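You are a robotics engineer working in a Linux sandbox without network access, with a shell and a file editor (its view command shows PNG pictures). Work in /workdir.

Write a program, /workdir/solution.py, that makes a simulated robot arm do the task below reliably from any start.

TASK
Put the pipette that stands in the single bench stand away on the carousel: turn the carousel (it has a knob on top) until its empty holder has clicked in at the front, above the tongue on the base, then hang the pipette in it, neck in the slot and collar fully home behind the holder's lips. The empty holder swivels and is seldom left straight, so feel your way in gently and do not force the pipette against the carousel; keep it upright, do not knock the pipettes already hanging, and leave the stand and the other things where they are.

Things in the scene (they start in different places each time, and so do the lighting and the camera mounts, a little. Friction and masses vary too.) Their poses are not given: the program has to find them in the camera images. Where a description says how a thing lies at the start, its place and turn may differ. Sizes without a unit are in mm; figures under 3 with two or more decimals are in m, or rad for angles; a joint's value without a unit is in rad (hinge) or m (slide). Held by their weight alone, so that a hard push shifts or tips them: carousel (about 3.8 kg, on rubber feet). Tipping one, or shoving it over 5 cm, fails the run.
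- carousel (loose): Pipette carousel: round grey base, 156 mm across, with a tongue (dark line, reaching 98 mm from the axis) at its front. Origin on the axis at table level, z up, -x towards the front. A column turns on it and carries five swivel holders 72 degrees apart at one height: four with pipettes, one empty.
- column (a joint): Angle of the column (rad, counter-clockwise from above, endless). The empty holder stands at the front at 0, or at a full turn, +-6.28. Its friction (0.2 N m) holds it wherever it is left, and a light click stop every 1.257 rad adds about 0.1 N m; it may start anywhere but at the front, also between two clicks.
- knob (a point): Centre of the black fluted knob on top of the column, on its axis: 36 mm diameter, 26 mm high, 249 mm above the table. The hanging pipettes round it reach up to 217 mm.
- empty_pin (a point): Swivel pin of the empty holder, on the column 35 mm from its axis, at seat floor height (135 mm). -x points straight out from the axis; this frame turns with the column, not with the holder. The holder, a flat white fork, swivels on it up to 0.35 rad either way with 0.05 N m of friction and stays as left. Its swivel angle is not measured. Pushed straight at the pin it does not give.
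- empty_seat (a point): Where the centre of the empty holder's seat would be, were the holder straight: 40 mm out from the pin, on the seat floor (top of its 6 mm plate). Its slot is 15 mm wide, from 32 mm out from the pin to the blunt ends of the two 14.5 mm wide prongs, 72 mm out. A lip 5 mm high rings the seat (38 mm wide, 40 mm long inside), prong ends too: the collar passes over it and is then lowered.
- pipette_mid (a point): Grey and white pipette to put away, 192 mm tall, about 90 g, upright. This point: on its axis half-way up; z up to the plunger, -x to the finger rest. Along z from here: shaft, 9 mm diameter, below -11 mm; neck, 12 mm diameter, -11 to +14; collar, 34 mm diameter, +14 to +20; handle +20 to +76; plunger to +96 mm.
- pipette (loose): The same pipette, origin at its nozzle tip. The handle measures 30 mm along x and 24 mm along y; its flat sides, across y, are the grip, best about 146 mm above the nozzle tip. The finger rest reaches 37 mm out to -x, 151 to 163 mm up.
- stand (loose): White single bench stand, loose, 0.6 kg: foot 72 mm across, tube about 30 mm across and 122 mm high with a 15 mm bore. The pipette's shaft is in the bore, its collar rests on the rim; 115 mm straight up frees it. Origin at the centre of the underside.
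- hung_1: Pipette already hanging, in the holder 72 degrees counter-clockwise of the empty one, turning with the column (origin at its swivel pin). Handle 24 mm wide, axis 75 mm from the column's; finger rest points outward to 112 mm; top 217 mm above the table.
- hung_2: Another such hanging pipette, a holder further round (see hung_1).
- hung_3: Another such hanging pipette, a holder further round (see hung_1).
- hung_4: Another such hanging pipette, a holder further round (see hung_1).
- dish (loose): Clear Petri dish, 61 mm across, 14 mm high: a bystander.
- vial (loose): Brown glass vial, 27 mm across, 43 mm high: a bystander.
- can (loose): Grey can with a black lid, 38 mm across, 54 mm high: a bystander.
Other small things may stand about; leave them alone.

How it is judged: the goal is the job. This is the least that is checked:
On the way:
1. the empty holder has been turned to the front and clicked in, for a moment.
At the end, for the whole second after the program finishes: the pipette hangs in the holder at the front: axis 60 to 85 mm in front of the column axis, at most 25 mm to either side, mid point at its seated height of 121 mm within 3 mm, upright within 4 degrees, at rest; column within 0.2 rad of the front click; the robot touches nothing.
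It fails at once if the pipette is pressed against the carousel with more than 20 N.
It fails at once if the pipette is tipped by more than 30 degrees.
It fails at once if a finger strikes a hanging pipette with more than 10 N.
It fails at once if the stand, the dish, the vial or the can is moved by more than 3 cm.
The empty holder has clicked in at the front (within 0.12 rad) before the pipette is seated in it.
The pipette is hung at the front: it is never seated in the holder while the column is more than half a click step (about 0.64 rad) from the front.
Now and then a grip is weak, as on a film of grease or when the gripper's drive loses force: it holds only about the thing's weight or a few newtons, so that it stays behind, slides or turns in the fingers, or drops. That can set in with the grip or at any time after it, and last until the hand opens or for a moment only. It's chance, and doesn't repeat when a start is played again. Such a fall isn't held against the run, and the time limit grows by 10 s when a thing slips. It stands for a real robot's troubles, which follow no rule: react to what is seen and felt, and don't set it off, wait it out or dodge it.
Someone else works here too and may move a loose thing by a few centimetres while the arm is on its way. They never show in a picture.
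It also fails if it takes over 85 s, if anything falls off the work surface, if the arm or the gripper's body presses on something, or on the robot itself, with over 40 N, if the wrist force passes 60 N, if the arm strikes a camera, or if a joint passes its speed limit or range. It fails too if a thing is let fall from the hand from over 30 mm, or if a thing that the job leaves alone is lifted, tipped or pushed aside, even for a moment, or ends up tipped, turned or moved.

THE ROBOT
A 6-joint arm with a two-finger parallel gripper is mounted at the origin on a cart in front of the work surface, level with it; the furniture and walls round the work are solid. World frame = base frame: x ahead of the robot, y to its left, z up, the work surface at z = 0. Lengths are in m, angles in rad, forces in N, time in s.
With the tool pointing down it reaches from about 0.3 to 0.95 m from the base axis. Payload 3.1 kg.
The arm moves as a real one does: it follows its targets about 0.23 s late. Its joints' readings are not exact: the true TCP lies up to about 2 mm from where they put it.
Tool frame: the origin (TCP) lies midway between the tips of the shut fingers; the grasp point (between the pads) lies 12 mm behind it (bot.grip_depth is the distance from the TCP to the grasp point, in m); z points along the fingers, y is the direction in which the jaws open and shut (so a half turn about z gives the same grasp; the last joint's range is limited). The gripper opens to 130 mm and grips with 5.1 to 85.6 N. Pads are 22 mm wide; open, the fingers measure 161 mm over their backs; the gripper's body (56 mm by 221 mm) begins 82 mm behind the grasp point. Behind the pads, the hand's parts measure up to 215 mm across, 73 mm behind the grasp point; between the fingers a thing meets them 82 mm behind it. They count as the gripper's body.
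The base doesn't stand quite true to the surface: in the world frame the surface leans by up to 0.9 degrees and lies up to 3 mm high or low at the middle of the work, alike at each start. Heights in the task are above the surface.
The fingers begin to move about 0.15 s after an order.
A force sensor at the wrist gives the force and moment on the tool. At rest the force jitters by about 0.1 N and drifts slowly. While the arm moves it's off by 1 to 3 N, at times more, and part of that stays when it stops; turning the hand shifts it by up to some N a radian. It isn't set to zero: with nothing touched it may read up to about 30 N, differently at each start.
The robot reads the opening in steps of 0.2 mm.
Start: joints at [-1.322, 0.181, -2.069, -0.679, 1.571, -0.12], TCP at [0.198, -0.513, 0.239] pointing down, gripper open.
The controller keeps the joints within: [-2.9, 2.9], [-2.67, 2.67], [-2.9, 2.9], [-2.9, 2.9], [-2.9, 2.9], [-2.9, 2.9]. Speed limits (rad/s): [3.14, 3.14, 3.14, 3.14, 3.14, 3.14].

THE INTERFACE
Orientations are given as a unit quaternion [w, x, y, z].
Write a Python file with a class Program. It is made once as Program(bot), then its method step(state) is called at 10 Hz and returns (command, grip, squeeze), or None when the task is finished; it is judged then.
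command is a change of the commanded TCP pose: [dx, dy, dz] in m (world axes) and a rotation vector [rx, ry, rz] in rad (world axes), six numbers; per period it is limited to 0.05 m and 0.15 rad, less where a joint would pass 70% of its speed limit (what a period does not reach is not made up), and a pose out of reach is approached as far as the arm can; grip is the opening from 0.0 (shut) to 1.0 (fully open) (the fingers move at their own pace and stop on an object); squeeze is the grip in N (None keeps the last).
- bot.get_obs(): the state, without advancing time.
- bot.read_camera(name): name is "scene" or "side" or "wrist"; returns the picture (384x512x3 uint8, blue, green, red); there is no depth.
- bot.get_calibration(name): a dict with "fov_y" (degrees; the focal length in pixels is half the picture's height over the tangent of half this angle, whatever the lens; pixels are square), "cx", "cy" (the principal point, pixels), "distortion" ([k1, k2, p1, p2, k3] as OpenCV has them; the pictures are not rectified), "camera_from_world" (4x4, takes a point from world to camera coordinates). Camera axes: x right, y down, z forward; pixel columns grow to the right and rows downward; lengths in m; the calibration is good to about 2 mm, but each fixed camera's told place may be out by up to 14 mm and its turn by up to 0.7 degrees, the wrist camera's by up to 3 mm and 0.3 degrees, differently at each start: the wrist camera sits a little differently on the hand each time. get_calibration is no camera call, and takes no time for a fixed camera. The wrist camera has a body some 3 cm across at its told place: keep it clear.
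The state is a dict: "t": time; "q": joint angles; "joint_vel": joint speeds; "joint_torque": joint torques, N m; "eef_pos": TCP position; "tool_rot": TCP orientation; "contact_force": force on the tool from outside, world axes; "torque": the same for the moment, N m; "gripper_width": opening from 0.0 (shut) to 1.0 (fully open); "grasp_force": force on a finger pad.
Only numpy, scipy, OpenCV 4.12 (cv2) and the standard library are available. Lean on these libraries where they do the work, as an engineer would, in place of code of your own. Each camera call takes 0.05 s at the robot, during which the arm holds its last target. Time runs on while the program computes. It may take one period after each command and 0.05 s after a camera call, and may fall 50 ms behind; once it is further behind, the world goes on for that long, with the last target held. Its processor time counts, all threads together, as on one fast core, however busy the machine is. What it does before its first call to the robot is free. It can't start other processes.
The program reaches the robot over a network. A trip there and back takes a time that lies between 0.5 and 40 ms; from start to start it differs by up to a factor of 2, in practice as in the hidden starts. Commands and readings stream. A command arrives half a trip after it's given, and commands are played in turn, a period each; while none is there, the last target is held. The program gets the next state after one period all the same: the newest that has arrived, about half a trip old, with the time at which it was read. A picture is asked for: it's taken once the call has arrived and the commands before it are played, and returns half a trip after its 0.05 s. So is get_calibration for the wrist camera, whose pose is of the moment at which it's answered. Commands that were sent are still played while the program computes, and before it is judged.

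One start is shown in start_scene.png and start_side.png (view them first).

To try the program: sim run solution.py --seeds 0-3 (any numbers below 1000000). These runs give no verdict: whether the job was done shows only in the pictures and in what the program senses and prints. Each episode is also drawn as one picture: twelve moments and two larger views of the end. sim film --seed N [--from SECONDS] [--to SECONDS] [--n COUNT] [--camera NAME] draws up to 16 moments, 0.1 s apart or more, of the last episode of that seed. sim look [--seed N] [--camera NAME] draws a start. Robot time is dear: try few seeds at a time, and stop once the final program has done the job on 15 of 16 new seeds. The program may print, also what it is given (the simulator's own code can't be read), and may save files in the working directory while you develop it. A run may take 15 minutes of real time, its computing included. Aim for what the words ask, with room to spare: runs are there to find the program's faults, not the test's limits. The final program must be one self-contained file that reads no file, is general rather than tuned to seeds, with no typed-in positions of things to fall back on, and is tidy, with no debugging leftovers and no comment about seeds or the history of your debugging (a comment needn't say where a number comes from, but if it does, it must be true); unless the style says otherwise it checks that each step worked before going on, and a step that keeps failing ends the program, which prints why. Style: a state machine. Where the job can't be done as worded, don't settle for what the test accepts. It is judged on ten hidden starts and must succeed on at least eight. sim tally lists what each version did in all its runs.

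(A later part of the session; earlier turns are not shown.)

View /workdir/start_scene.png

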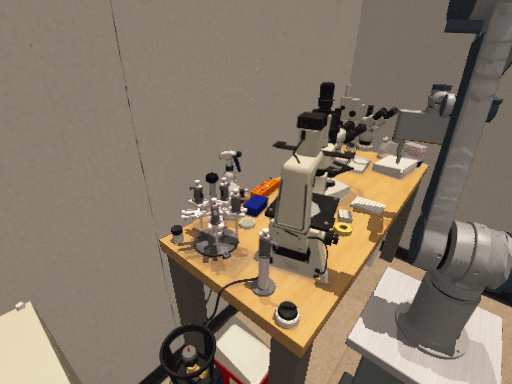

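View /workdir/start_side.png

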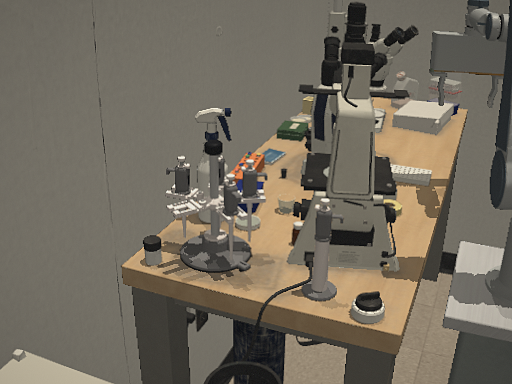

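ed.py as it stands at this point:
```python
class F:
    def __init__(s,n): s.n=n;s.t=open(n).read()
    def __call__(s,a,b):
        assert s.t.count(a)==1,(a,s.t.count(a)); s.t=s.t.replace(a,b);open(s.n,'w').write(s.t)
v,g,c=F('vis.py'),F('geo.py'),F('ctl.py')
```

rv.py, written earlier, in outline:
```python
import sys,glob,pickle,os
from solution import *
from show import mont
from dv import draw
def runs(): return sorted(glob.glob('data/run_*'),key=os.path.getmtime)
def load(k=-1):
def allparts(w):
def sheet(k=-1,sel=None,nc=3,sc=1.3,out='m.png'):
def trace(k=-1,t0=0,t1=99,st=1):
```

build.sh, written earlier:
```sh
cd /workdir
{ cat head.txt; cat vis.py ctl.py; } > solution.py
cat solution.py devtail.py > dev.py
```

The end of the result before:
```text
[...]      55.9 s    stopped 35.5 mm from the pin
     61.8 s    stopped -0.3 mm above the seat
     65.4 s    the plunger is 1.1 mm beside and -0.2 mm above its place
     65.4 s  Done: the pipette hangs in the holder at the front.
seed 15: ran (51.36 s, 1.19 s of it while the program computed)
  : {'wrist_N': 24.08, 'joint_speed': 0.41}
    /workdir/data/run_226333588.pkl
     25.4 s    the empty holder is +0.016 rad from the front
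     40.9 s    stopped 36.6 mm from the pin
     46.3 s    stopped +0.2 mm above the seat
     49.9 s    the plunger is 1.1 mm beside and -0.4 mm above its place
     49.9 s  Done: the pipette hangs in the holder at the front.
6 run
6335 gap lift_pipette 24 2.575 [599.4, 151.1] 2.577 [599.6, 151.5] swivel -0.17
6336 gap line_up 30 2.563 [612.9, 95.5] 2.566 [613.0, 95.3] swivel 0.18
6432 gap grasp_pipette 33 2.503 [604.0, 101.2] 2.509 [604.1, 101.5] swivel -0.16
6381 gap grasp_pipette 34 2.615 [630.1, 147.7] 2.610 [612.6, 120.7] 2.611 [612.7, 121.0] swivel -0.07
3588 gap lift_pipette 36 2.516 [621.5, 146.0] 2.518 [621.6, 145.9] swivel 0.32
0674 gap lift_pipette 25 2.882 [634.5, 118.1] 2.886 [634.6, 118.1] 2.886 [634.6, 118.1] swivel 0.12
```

```bash
cd /workdir; python3 - <<'E'
from ed import *
c('''        """Move where nothing should be in the way."""
        free = self.force()''','''        """Move where nothing should be in the way."""
        free = self.state["contact_force"]''')
a=c.t.index("    def measure_slip");b=c.t.index("    # ------------------------------------------------------------ the slot")
c(c.t[a:b],'''    def still_held(self, view):
        """True if the pipette is still in the fingers. A slip is noted, to be allowed for, and the grip tightened."""
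        world, trial, parts = self.world, dict(self.world), self.held_parts(view)
        search([view], trial, parts, 1.5 * MM, slide=np.arange(-0.015, 0.045, MM / 2))
        refine([view], trial, parts, (5 * MM, 2 * MM, MM, MM), slide=0.02, pitch=0.5)
        if self.width() < 3 * MM or match([view], trial, parts) < 0.45:
            return False
        if abs(trial["slide"] - world["slide"]) > 1.2 * MM or abs(trial["pitch"] - world["pitch"]) > 0.04:
            self.say(f"  the pipette has slid {trial['slide'] / MM:.1f} mm and turned {trial['pitch']:.2f} rad in the fingers")
            world["slide"] = trial["slide"]
            world["pitch"] = trial["pitch"] if abs(trial["pitch"]) > 0.03 else 0.0
            self.squeeze = 60.0
        return True

    def look_holding(self, hand=None, **pace):
        """Look, at a place where the pipette cannot be got back if it has fallen."""
        view = yield from self.look(hand, **pace)
        if not self.still_held(view):
            raise Failure("the pipette has slipped out of the fingers")
        return view

''')
c("held = self.measure_slip(view)","held = self.still_held(view)")
a=c.t.index("    def carry(self)");b=c.t.index("    def centre_in_slot")
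c(c.t[a:b],'''    def carry(self):
        goal = self.at_slot(BEFORE_SLOT + 0.008, CARRIED, yaw=self.hanging_yaw())
        view = yield from self.look_holding(goal, speed=0.2, ramp=4)
        self.carousel_moved(view)
        self.measure_holder(view)
        return self.line_up

    def line_up(self):
        aside = SIDE_TRIES[self.misses]
        view = yield from self.look_holding(self.at_slot(BEFORE_SLOT, ENTERING, aside, self.hanging_yaw()), speed=0.12)
        moved = self.carousel_moved(view)
        if not self.measure_holder(view) or moved:
            return self.line_up
        yield from self.move(self.at_slot(BEFORE_SLOT, ENTERING, aside), speed=0.1, ramp=1)
        return self.enter_slot

    def enter_slot(self):
        """Feel along the slot until the shaft meets its end, and step back to the middle of the seat."""
        aside = SIDE_TRIES[self.misses]
        stop = yield from self.feel(self.at_slot(SLOT_END - 0.005, ENTERING, aside)[:3], 0.018)
        distance = SLOT_END if stop is None else self.in_slot(stop)[0]
        self.say("  felt nothing" if stop is None else f"  stopped {distance / MM:.1f} mm from the pin")
        if distance > SLOT_END + 0.005:
            before = self.world["slide"], self.world["pitch"]
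            view = yield from self.look_holding()
            if not self.carousel_moved(view) and before == (self.world["slide"], self.world["pitch"]):
                self.misses += 1
            return self.withdraw
        yield from self.move(self.at_slot(distance + SEAT - SLOT_END, ENTERING, aside), speed=0.03, ramp=1)
        return self.lower_pipette

    def lower_pipette(self):
        """Lower until the collar rests; let go only if that is on the seat floor of a carousel still in its place."""
        view = yield from self.look()
        if not self.still_held(view):
            return self.release
        if self.carousel_moved(view):
            return self.withdraw
        distance, height, aside = self.in_slot(self.hand[:3])
        yield from self.move(self.at_slot(distance, height, aside), turn_rate=0.3, ramp=1)
        stop = yield from self.feel(self.at_slot(distance, SEATED - 0.005, aside)[:3], 0.009)
        slide = self.world["slide"]
        view = yield from self.look()
        if not self.still_held(view):
            return self.release
        if self.carousel_moved(view):
            return self.withdraw
        if stop is None or self.world["slide"] != slide:
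            stop = self.measured()[:3]
        height = self.in_slot(stop)[1] - SEATED
        self.say(f"  stopped {height / MM:+.1f} mm above the seat")
        if abs(height) < 2.8 * MM:
            return self.release
        return self.centre_in_slot if height > 0.015 else self.withdraw

''')
c('''            raise Failure("the pipette does not stand upright on the seat")
''','''            raise Failure("the pipette does not stand upright on the seat")
        ahead, aside, _ = (world["pipette"] - world["carousel"]) @ upright(world, world["front"])
        if not (0.06 < ahead < 0.085 and abs(aside) < 0.025):
            raise Failure("the pipette does not hang at the front")
''')
a=g.t.index("def free_yaws");b=g.t.index("    if low == high")
g(g.t[a:b],'''def free_yaws(point, tilt):
    """The range of yaws, round the best one, that keeps 18 mm from the microscope, or at a pinch 6 mm."""
    yaws = np.radians(np.arange(-50, 126, 5))
    gaps = np.array([microscope_gap(pose(point, yaw, tilt)) for yaw in yaws])
    margin = np.clip(gaps.max() - 0.015, 0.006, 0.018)
    low = high = np.argmax(gaps)
    while low > 0 and gaps[low - 1] > margin:
        low -= 1
    while high < len(yaws) - 1 and gaps[high + 1] > margin:
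        high += 1
''')
c("MARGIN = 0.018  # kept from the microscope\n","")
c('''class Failure(Exception):
    """The job cannot go on."""


''','')
v('''def heading(angle):''','''class Failure(Exception):
    """The job cannot go on."""


def heading(angle):''')
E
sh build.sh; cat dev.py > inj.py; cat >> inj.py <<'E'
_Q=Program
class Program(_Q):
    def step(s,st):
        r=_Q.step(s,st)
        if r is None: return r
        w=s.log[-1]['where'];key='carry' if s.world.get('front',0)>2.7 else 'enter_slot'
        if w.startswith(key):
            s.n=getattr(s,'n',0)+1
            if s.n==8: print('inject',key);return r[0],0.0245/STROKE,5.1
        return r
E
sim run inj.py --seeds 8,7 | grep -v eye_turn
```

```text
seed 8: ran (38.06 s, 0.89 s of it while the program computed)
  peaks (forces smoothed over 0.04 s; joint_speed as a share of its limit): {'wrist_N': 21.23, 'joint_speed': 0.43}
  printed:
      0.0 s  cross_bench
    /workdir/data/run_226479808.pkl
      2.6 s  survey
     10.1 s  turn_column
     17.9 s  check_column
     21.7 s    the empty holder is -0.029 rad from the front
     21.7 s  inspect_pipette
     23.5 s  swing_pipette
     28.3 s  grasp_pipette
     31.6 s  lift_pipette
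     34.9 s  carry
    inject carry
     36.6 s  Stopped: the pipette has slipped out of the fingers.
seed 7: ran (45.51 s, 1.27 s of it while the program computed)
  peaks (forces smoothed over 0.04 s; joint_speed as a share of its limit): {'wrist_N': 24.01, 'joint_speed': 0.41}
  printed:
      0.0 s  cross_bench
    /workdir/data/run_226479797.pkl
      2.6 s  survey
     10.1 s  turn_column
     18.6 s  check_column
     22.4 s    the empty holder is -0.019 rad from the front
     22.4 s  inspect_pipette
     24.2 s  grasp_pipette
     27.3 s  lift_pipette
     30.6 s  carry
     32.5 s  line_up
     34.7 s  enter_slot
    inject enter_slot
     38.1 s    stopped 35.0 mm from the pin
     38.2 s  lower_pipette
     38.7 s    the pipette has slid 28.1 mm and turned -0.01 rad in the fingers
     40.4 s    stopped -0.1 mm above the seat
     40.4 s  release
     44.1 s    the plunger is 0.3 mm beside and +0.3 mm above its place
     44.1 s  Done: the pipette hangs in the holder at the front.
seed 7 drawn, picture: /workdir/pics/film_34_7.png
seed 8 drawn, picture: /workdir/pics/film_34_8.png
2 run
```

```bash
cd /workdir; python3 -c "
from rv import *
trace('9808',35.3,37);log,sh,V=load('9808');mont([sh[-1]['im'],load('9797')[1][-4]['im']],2,1.8)"; sim film --seed 8 --from 35.4 --to 37.6 --n 12 --camera side
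```

View /workdir/m.png

```text
35.33 carry/look_holding/look/move [414.7 204.2 307.6  46.4  35. ] [-45.1   8.5  -0.4 -20.7   0. ] [0. 0. 0.] 0.0 w23.8 g25.0
35.42 carry/look_holding/look/move [424.5 201.9 308.1  50.9  34.9] [-50.9   9.5  -0.  -23.5  -0.1] [ 0.6 -0.9 -0.2] -0.01 w23.8 g25.0
35.52 carry/look_holding/look/move [438.9 199.7 309.6  56.8  34.6] [-52.2  10.8   1.4 -24.8  -0.4] [ 2.2 -0.1  0.3] 0.04 w23.8 g25.0
35.62 carry/look_holding/look/move [453.5 196.7 309.8  63.5  34.5] [-49.2  10.4   1.5 -23.6  -0.5] [ 1.2  0.1 -1. ] 0.02 w23.8 g25.0
35.73 carry/look_holding/look/move [468.8 193.5 309.7  70.6  34.4] [-41.8   8.9   1.3 -20.1  -0.6] [ 1.5  0.2 -1.1] 0.03 w23.9 g5.1
35.83 carry/look_holding/look/move [483.6 190.5 309.4  77.5  34.4] [-30.9   6.7   1.1 -15.1  -0.5] [ 2.6  0.1 -0. ] 0.04 w24.1 g0.0
35.92 carry/look_holding/look/sett [496.2 188.  309.2  83.2  34.5] [-18.3   4.2   0.9  -9.3  -0.4] [1.9 0.1 0. ] 0.06 w23.3 g0.0
36.02 carry/look_holding/look/sett [505.2 186.4 309.1  87.5  34.7] [-9.3  2.6  0.7 -5.  -0.3] [1.6 0.1 0.3] 0.06 w5.1 g0.0
36.12 carry/look_holding/look/sett [510.6 185.5 309.1  90.2  34.8] [-3.9  1.7  0.8 -2.3 -0.1] [ 1.5  0.3 -0.1] 0.05 w0.6 g0.0
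36.23 carry/look_holding/look/sett [513.2 185.  309.1  91.5  34.9] [-1.3  1.2  0.8 -1.  -0.1] [1.3 0.2 0.8] 0.04 w0.5 g0.0
36.33 carry/look_holding/look/sett [514.1 184.7 308.6  92.1  34.9] [-0.4  0.9  0.3 -0.4 -0. ] [1.3 0.4 0.7] 0.05 w0.5 g0.0
36.42 carry/look_holding/look/sett [514.4 184.4 308.3  92.4  35. ] [-0.1  0.6 -0.1 -0.1  0. ] [1.2 0.3 0.4] 0.04 w0.5 g0.0
36.52 carry/look_holding/look/sett [514.5 184.2 308.   92.5  35. ] [ 0.   0.4 -0.3 -0.   0. ] [1.  0.4 0.3] 0.04 w0.5 g0.0
36.62                              [514.6 184.1 307.9  92.5  35. ] [ 0.1  0.3 -0.4  0.   0. ] [1.1 0.3 0.4] 0.05 w0.5 g0.0
picture: /workdir/pics/part_2_8.png
```

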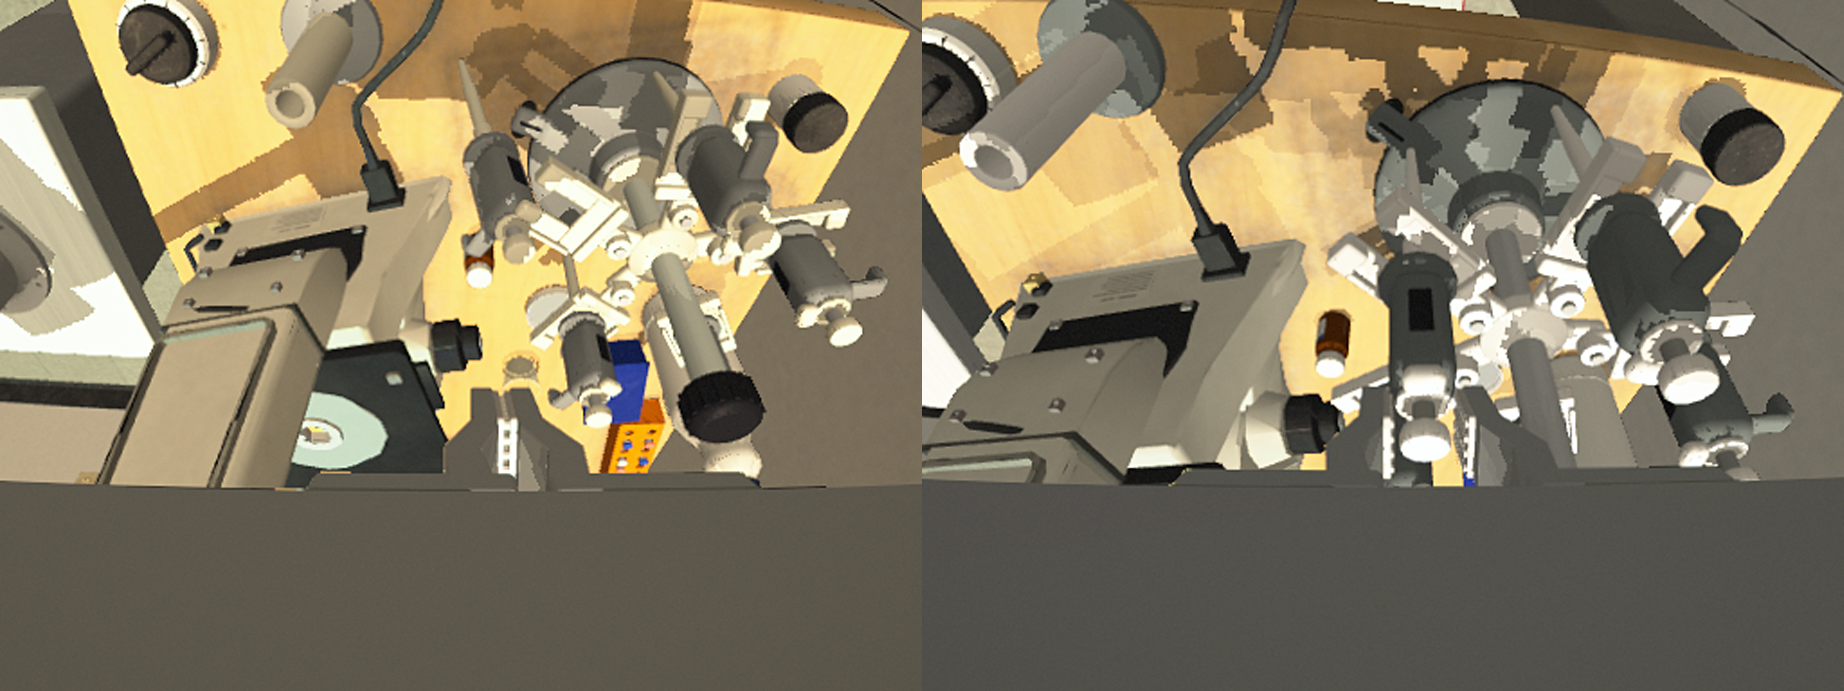

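```bash
cd /workdir; cat solution.py | sed -n 1,330p; awk 'length>125' solution.py | wc -l; wc -l solution.py
```

```text
"""Turn the pipette carousel until its empty holder is at the front, and hang the pipette from the stand in it.

Things are found by fitting their known outlines to the edges in wrist camera pictures. The hand works
tilted, because held upright its body and the wrist would meet the microscope next to the work.
"""
from collections import Counter, deque

import cv2
import numpy as np
from scipy.optimize import least_squares
from scipy.spatial.transform import Rotation as Rot

MM = 1e-3
UP = np.array([0.0, 0.0, 1.0])


class Failure(Exception):
    """The job cannot go on."""


def heading(angle):
    return np.array([np.cos(angle), np.sin(angle), 0.0])


def rot_z(angle):
    """Rotation about z, or a stack of them."""
    rot = np.zeros(np.shape(angle) + (3, 3))
    rot[..., 0, 0] = rot[..., 1, 1] = np.cos(angle)
    rot[..., 1, 0] = np.sin(angle)
    rot[..., 0, 1], rot[..., 2, 2] = -rot[..., 1, 0], 1.0
    return rot


def rot_vec(vector):
    return cv2.Rodrigues(np.asarray(vector, float))[0]


def wrap(angle):
    return (angle + np.pi) % (2 * np.pi) - np.pi


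# ---------------------------------------------------------------- outlines

DARK, NEUTRAL, WHITE = range(3)  # picture channels: high inside an outline, low outside


class Outline:
    """Points round the top of an upright prism, with their outward normals. Given in mm."""

    def __init__(self, channel, top, wall, *pieces):
        xy, normals = (np.vstack(a) for a in zip(*pieces))
        self.channel, self.wall = channel, wall * MM
        self.points = np.c_[xy, np.full(len(xy), top)] * MM
        self.normals = np.c_[normals, np.zeros(len(xy))]

    def seen_from(self, camera, rot, origin):
        """World points and normals of the silhouette: a wall that faces the camera ends at its foot."""
        points, normals = self.points @ rot.mT + origin[..., None, :], self.normals @ rot.mT
        facing = ((camera - points) * normals).sum(-1) > 0
        return points - facing[..., None] * self.wall * rot[..., None, :, 2], normals


def arc(radius, count, start=0.0, stop=2 * np.pi, centre=(0, 0)):
    angles = start + (stop - start) * (np.arange(count) + 0.5) / count
    normals = np.c_[np.cos(angles), np.sin(angles)]
    return centre + radius * normals, normals


def line(a, b, count):
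    """A straight edge, with the inside to the left of a -> b."""
    a, step = np.array(a, float), np.subtract(b, a)
    normal = np.array([step[1], -step[0]]) / np.hypot(*step)
    return a + step * (np.arange(count)[:, None] + 0.5) / count, np.tile(normal, (count, 1))


KNOB = Outline(DARK, 257.5, 16.3, arc(18, 48))
BASE = Outline(NEUTRAL, 7, 5, arc(78, 60))
TONGUE_FEET = Outline(NEUTRAL, 5, 4, arc(7, 6, -2.6, -0.3, (91, -8)), line((98, -6), (98, 6), 4), arc(7, 6, 0.3, 2.6, (91, 8)))
TONGUE_LINE = Outline(DARK, 7.5, 0, line((75, -1.3), (91, -1.3), 6), line((91, 1.3), (75, 1.3), 6))
FORK = Outline(WHITE, 140, 11, line((24, -22), (71, -22), 14), line((71, 22), (24, 22), 14),
               line((72, -21), (72, -8.5), 5), line((72, 8.5), (72, 21), 5),
               line((71, -7.5), (62, -7.5), 3), line((62, 7.5), (71, 7.5), 3))
SLOT = Outline(WHITE, 135, 6, line((59, -7.5), (34, -7.5), 8), line((32, -6), (32, 6), 5), line((34, 7.5), (59, 7.5), 8))
CAP = Outline(WHITE, 192, 3, arc(8, 20))
REST = Outline(NEUTRAL, 160, 3, line((-19, 5.5), (-31, 5.5), 7), line((-36.5, 4), (-36.5, -4), 4),
               line((-31, -5.5), (-19, -5.5), 7))
# The black display, drawn on the handle's +x face.
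DISPLAY = Outline(DARK, 15, 0, line((-3.5, 131.7), (3.5, 131.7), 12), line((4.5, 133), (4.5, 152), 6),
                  line((3.5, 153), (-3.5, 153), 12), line((-4.5, 152), (-4.5, 133), 6))
X_FACE = np.array([[0.0, 0.0, 1.0], [1.0, 0.0, 0.0], [0.0, 1.0, 0.0]])
FOOT = Outline(NEUTRAL, 6, 5, arc(36, 36))
TUBE = Outline(NEUTRAL, 100, 50, arc(15, 16))
COLLAR = Outline(DARK, 116, 6, arc(17, 16))


class View:
    """One wrist picture, with the pose of the hand that took it."""

    LAST_ROW = 268  # the gripper's body hides the rows below

    def __init__(self, picture, calibration, state):
        blue, green, red = cv2.split(cv2.GaussianBlur(picture.astype(np.float32), (0, 0), 0.6))
        self.channels = (-np.log(green + 25) / 0.5, (blue - red) / (blue + red + 20) / 0.12,
                         np.arcsinh((2 * blue - red) / 150) / 0.3)
        self.focal = picture.shape[0] / 2 / np.tan(np.radians(calibration["fov_y"]) / 2)
        self.centre = np.array([calibration["cx"], calibration["cy"]])
        self.distortion = calibration["distortion"]
        self.told = np.linalg.inv(calibration["camera_from_world"])
        self.hand = Rot.from_quat(state["tool_rot"], scalar_first=True).as_matrix(), state["eef_pos"]

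    def camera(self, world):
        """Rotation and position of the camera, with the error of its mount taken out."""
        rot, origin = self.told[:3, :3], self.told[:3, 3]
        return rot @ rot_vec(world["eye_turn"]), origin + rot @ world["eye_shift"]

    def project(self, points, camera):
        local = (points - camera[1]) @ camera[0]
        xy = local[..., :2] / np.maximum(local[..., 2:], 0.01)
        r2 = np.minimum((xy * xy).sum(-1, keepdims=True), 1.5)
        k1, k2, _, _, k3 = self.distortion
        return self.centre + self.focal * xy * (1 + r2 * (k1 + r2 * (k2 + r2 * k3)))

    def sample(self, channel, pixels):
        """Values at the pixels; NaN outside the useful part of the picture."""
        grid = pixels.astype(np.float32).reshape(len(pixels), -1, 2)
        values = cv2.remap(self.channels[channel][:self.LAST_ROW], grid, None, cv2.INTER_LINEAR, borderValue=np.nan)
        return values.reshape(pixels.shape[:-1])

    def contrast(self, world, outline, rot, origin, reach):
        """From -1 to 1: how well the outline shows at one origin or at each of many."""
        camera = self.camera(world)
        points, normals = outline.seen_from(camera[1], rot, origin)
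        inside, outside = (self.sample(outline.channel, self.project(points + side * reach * normals, camera))
                           for side in (-1, 1))
        return np.nan_to_num(np.tanh(inside - outside)).mean(-1)

    def edges(self, world, outline, rot, origin, reach):
        """Picture edges within reach (m) of the outline: which points have one, its pixel and its normal."""
        camera = self.camera(world)
        points, normals = outline.seen_from(camera[1], rot, origin)
        pixels = self.project(points, camera)
        along = self.project(points + MM * np.cross(rot[:, 2], normals), camera) - pixels
        across = np.c_[-along[:, 1], along[:, 0]] / np.linalg.norm(along, axis=1, keepdims=True)
        width = max(2.0, reach * self.focal / np.linalg.norm(points[0] - camera[1]))
        steps = np.arange(-np.ceil(width) - 1, np.ceil(width) + 1.1, 0.5)
        profile = self.sample(outline.channel, pixels[:, None] + steps[:, None] * across[:, None])
        slope, steps = np.nan_to_num(profile[:, :-2] - profile[:, 2:]), steps[1:-1]
        middle = slope[:, 1:-1]
        peaks = (middle >= slope[:, :-2]) & (middle > slope[:, 2:]) & (middle > 0.15)
        best = 1 + np.argmax(peaks * np.tanh(2 * middle) * np.exp(-(steps[1:-1] / width) ** 2), axis=1)
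        found = np.flatnonzero(peaks.any(1))
        a, b, c = (slope[found, best[found] + k] for k in (-1, 0, 1))
        offset = steps[best[found]] + 0.25 * (a - c) / (a - 2 * b + c)
        return found, pixels[found] + offset[:, None] * across[found], across[found]


# Errors of the camera's mount and the lean of the bench: expected to be zero, with these spreads.
SMALL_ERRORS = dict(eye_turn=np.array([0.003, 0.003, 0.01]), eye_shift=0.0015, lean=0.01)


# Each of these lists (outline, rotation, origin) for a thing, given the estimates in `world`.

def upright(world, yaw):
    return rot_vec([*world["lean"], 0.0]) @ rot_z(yaw)


def knob_parts(world):
    return [(KNOB, upright(world, 0.0), world["carousel"])]


def axis_parts(world):
    return knob_parts(world) + [(BASE, upright(world, 0.0), world["carousel"])]


def tongue_parts(world):
    return [(outline, upright(world, world["front"]), world["carousel"]) for outline in (TONGUE_FEET, TONGUE_LINE)]


def base_parts(world):
    return axis_parts(world)[1:] + tongue_parts(world)


def holder_parts(world):
    pin = world["carousel"] + upright(world, world["column"]) @ [0.035, 0, 0]
    return [(outline, upright(world, world["column"] + world["swivel"]), pin) for outline in (FORK, SLOT)]


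def carousel_parts(world):
    return knob_parts(world) + base_parts(world) + holder_parts(world)


def pipette_parts(world):
    return [(outline, upright(world, world["pipette_yaw"]), world["pipette"]) for outline in (CAP, REST)]


def stand_parts(world):
    return [(FOOT, upright(world, 0.0), world["stand"])]


def handle_parts(rot, nozzle):
    """What shows of a pipette from the side opposite its finger rest."""
    return [(DISPLAY, rot @ X_FACE, nozzle)]


def match(views, world, parts, reach=1.5 * MM):
    """Mean contrast of a thing's outlines over the views."""
    scores = [view.contrast(world, *part, reach) for view in views for part in parts(world)]
    return sum(scores) / len(scores)


def search(views, world, parts, reach, **candidates):
    """Set the named estimates to the combination of candidates that matches best."""
    picks = np.indices([len(values) for values in candidates.values()]).reshape(len(candidates), -1)
    trials = {name: values[pick] for (name, values), pick in zip(candidates.items(), picks)}
    best = np.argmax(match(views, {**world, **trials}, parts, reach))
    world.update({name: values[best] for name, values in trials.items()})


def places(centre, reach, step):
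    """A level grid of positions round a centre."""
    x, y = np.meshgrid(*(np.arange(-r, r + step / 2, step) for r in np.broadcast_to(reach, 2)))
    return centre + np.c_[x.ravel(), y.ravel(), np.zeros(x.size)]


def refine(views, world, parts, reaches=(4 * MM, 2 * MM, MM), **spreads):
    """Fit the named estimates to the picture edges; a spread says how far each may be expected to move."""
    start = {name: world[name] * (name not in SMALL_ERRORS) for name in spreads}
    cuts = np.cumsum([np.size(value) for value in start.values()])

    def varied(x):
        return {**world, **{name: start[name] + np.multiply(spreads[name], dx.reshape(np.shape(start[name])))
                            for name, dx in zip(spreads, np.split(x, cuts))}}

    def misfit(x):
        trial, errors = varied(x), []
        placed = parts(trial)
        for view, view_edges in zip(views, edges):
            camera = view.camera(trial)
            points = np.vstack([outline.seen_from(camera[1], rot, origin)[0] for outline, rot, origin in placed])
            found, pixels, across = view_edges
            errors.append(((view.project(points[found], camera) - pixels) * across).sum(1))
        errors = np.concatenate(errors)
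        return np.r_[0.4 * np.sign(errors) * np.sqrt(np.log1p((errors / scale) ** 2)), x]

    x = np.concatenate([np.ravel((world[name] - start[name]) / spreads[name]) for name in spreads])
    for reach in reaches:
        trial, edges, scale = varied(x), [], 0.3 + 0.3 * reach / MM
        placed = parts(trial)
        firsts = np.cumsum([0] + [len(part[0].points) for part in placed])
        for view in views:
            found, pixels, across = zip(*(view.edges(trial, *part, reach) for part in placed))
            edges.append((np.concatenate([f + i for f, i in zip(found, firsts)]), np.vstack(pixels), np.vstack(across)))
        x += least_squares(lambda dx: misfit(x + dx), np.zeros_like(x), x_scale=2.0, max_nfev=6, ftol=1e-3).x
    world.update(varied(x))


# ---------------------------------------------------------------- clearance

# A hand pose is (x, y, z, yaw, tilt): the grasp point, and the hand tilted about its jaw axis so that
# its body, camera side first, leans towards the heading `yaw`.

def pose(point, yaw, tilt):
    return np.r_[point, yaw, tilt]


def hand_rotation(hand):
    return rot_z(hand[3]) @ rot_vec([0.0, hand[4], 0.0]) @ np.diag([1.0, -1.0, -1.0])


def backed_off(hand, distance):
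    return pose(hand[:3] - distance * hand_rotation(hand)[:, 2], *hand[3:])


def aimed(target, distance, yaw, tilt):
    """The hand pose that puts a target in the middle of what the wrist camera sees."""
    rot = hand_rotation(pose(target, yaw, tilt))
    return pose(target - rot @ [0.066 - 0.1 * distance, -0.015, distance - 0.165], yaw, tilt)


def lattice(xs, ys, zs):
    return np.stack(np.meshgrid(xs, ys, zs), -1).reshape(-1, 3) * MM


def hand_points(opening):
    """Points about the grasp point on the body, finger carriages, fingers and camera, for an opening in mm."""
    return np.vstack([lattice([-28, -9, 9, 28], np.linspace(-111, 111, 17), [-82]),
                      lattice([-28, 28], np.linspace(-111, 111, 17), np.linspace(-100, -180, 5)),
                      lattice([-14, 14], np.outer([-1, 1], opening / 2 + np.linspace(0, 42, 4)), [-73]),
                      lattice([-12, 12], np.outer([-1, 1], [opening / 2, opening / 2 + 16]), np.linspace(12, -63, 6)),
                      lattice([50, 85], [-35, 5], [-148, -182])])


AJAR, WIDE = 0.036, 0.090  # openings for letting go and for reaching round a thing
HAND_AJAR, HAND_WIDE = hand_points(AJAR / MM), hand_points(WIDE / MM)

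# The microscope is a fixture of the bench: keep-out boxes (low and high corners) in axes turned by 15 degrees.
MICROSCOPE_AXES = rot_z(np.radians(15))
MICROSCOPE = np.array([[[0.344, -0.150, 0.0], [0.413, -0.080, 0.459]],
                       [[0.342, -0.180, 0.0], [0.415, 0.005, 0.362]],
                       [[0.338, -0.180, 0.0], [0.425, 0.014, 0.270]],
                       [[0.335, -0.300, 0.0], [0.430, 0.021, 0.200]],
                       [[0.270, -0.195, 0.3], [0.500, -0.140, 0.340]],
                       [[0.280, -0.250, 0.0], [0.475, -0.040, 0.200]]])


def distance_outside(excess):
    """Signed distance, from how far a point lies beyond each of a solid's faces."""
    return np.linalg.norm(np.maximum(excess, 0), axis=-1) + np.minimum(excess.max(-1), 0)


def arm_spine(hand):
    """Points along the middle of the wrist, the fourth joint's housing and the forearm, all some 66 mm thick."""
    axis = hand_rotation(hand)[:, 2]
    wrist = hand[:3] - 0.233 * axis
    bearing = np.arctan2(wrist[1], wrist[0]) - np.arcsin(0.066 / np.hypot(*wrist[:2]))
    out, left = heading(bearing), heading(bearing + np.pi / 2)
    link = np.cross(axis, left)
    fourth = wrist - 0.19 * link / np.linalg.norm(link)
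    shoulder, upper, fore = 0.241, 0.469, 0.349
    span = np.hypot(fourth @ out, fourth[2] - shoulder)
    rise = np.arctan2(fourth[2] - shoulder, fourth @ out) + np.arccos(
        np.clip((upper ** 2 + span ** 2 - fore ** 2) / (2 * upper * span), -1, 1))
    elbow = upper * np.cos(rise) * out + (shoulder + upper * np.sin(rise)) * UP
    return np.vstack([np.linspace(a, b, 12) for a, b in ((wrist, fourth), (fourth, fourth - 0.1 * left),
                                                        (fourth - 0.078 * left, elbow - 0.012 * left))])


def microscope_gap(hand):
    def gap(points):
        points = (points @ MICROSCOPE_AXES)[:, None]
2
923 solution.py
```

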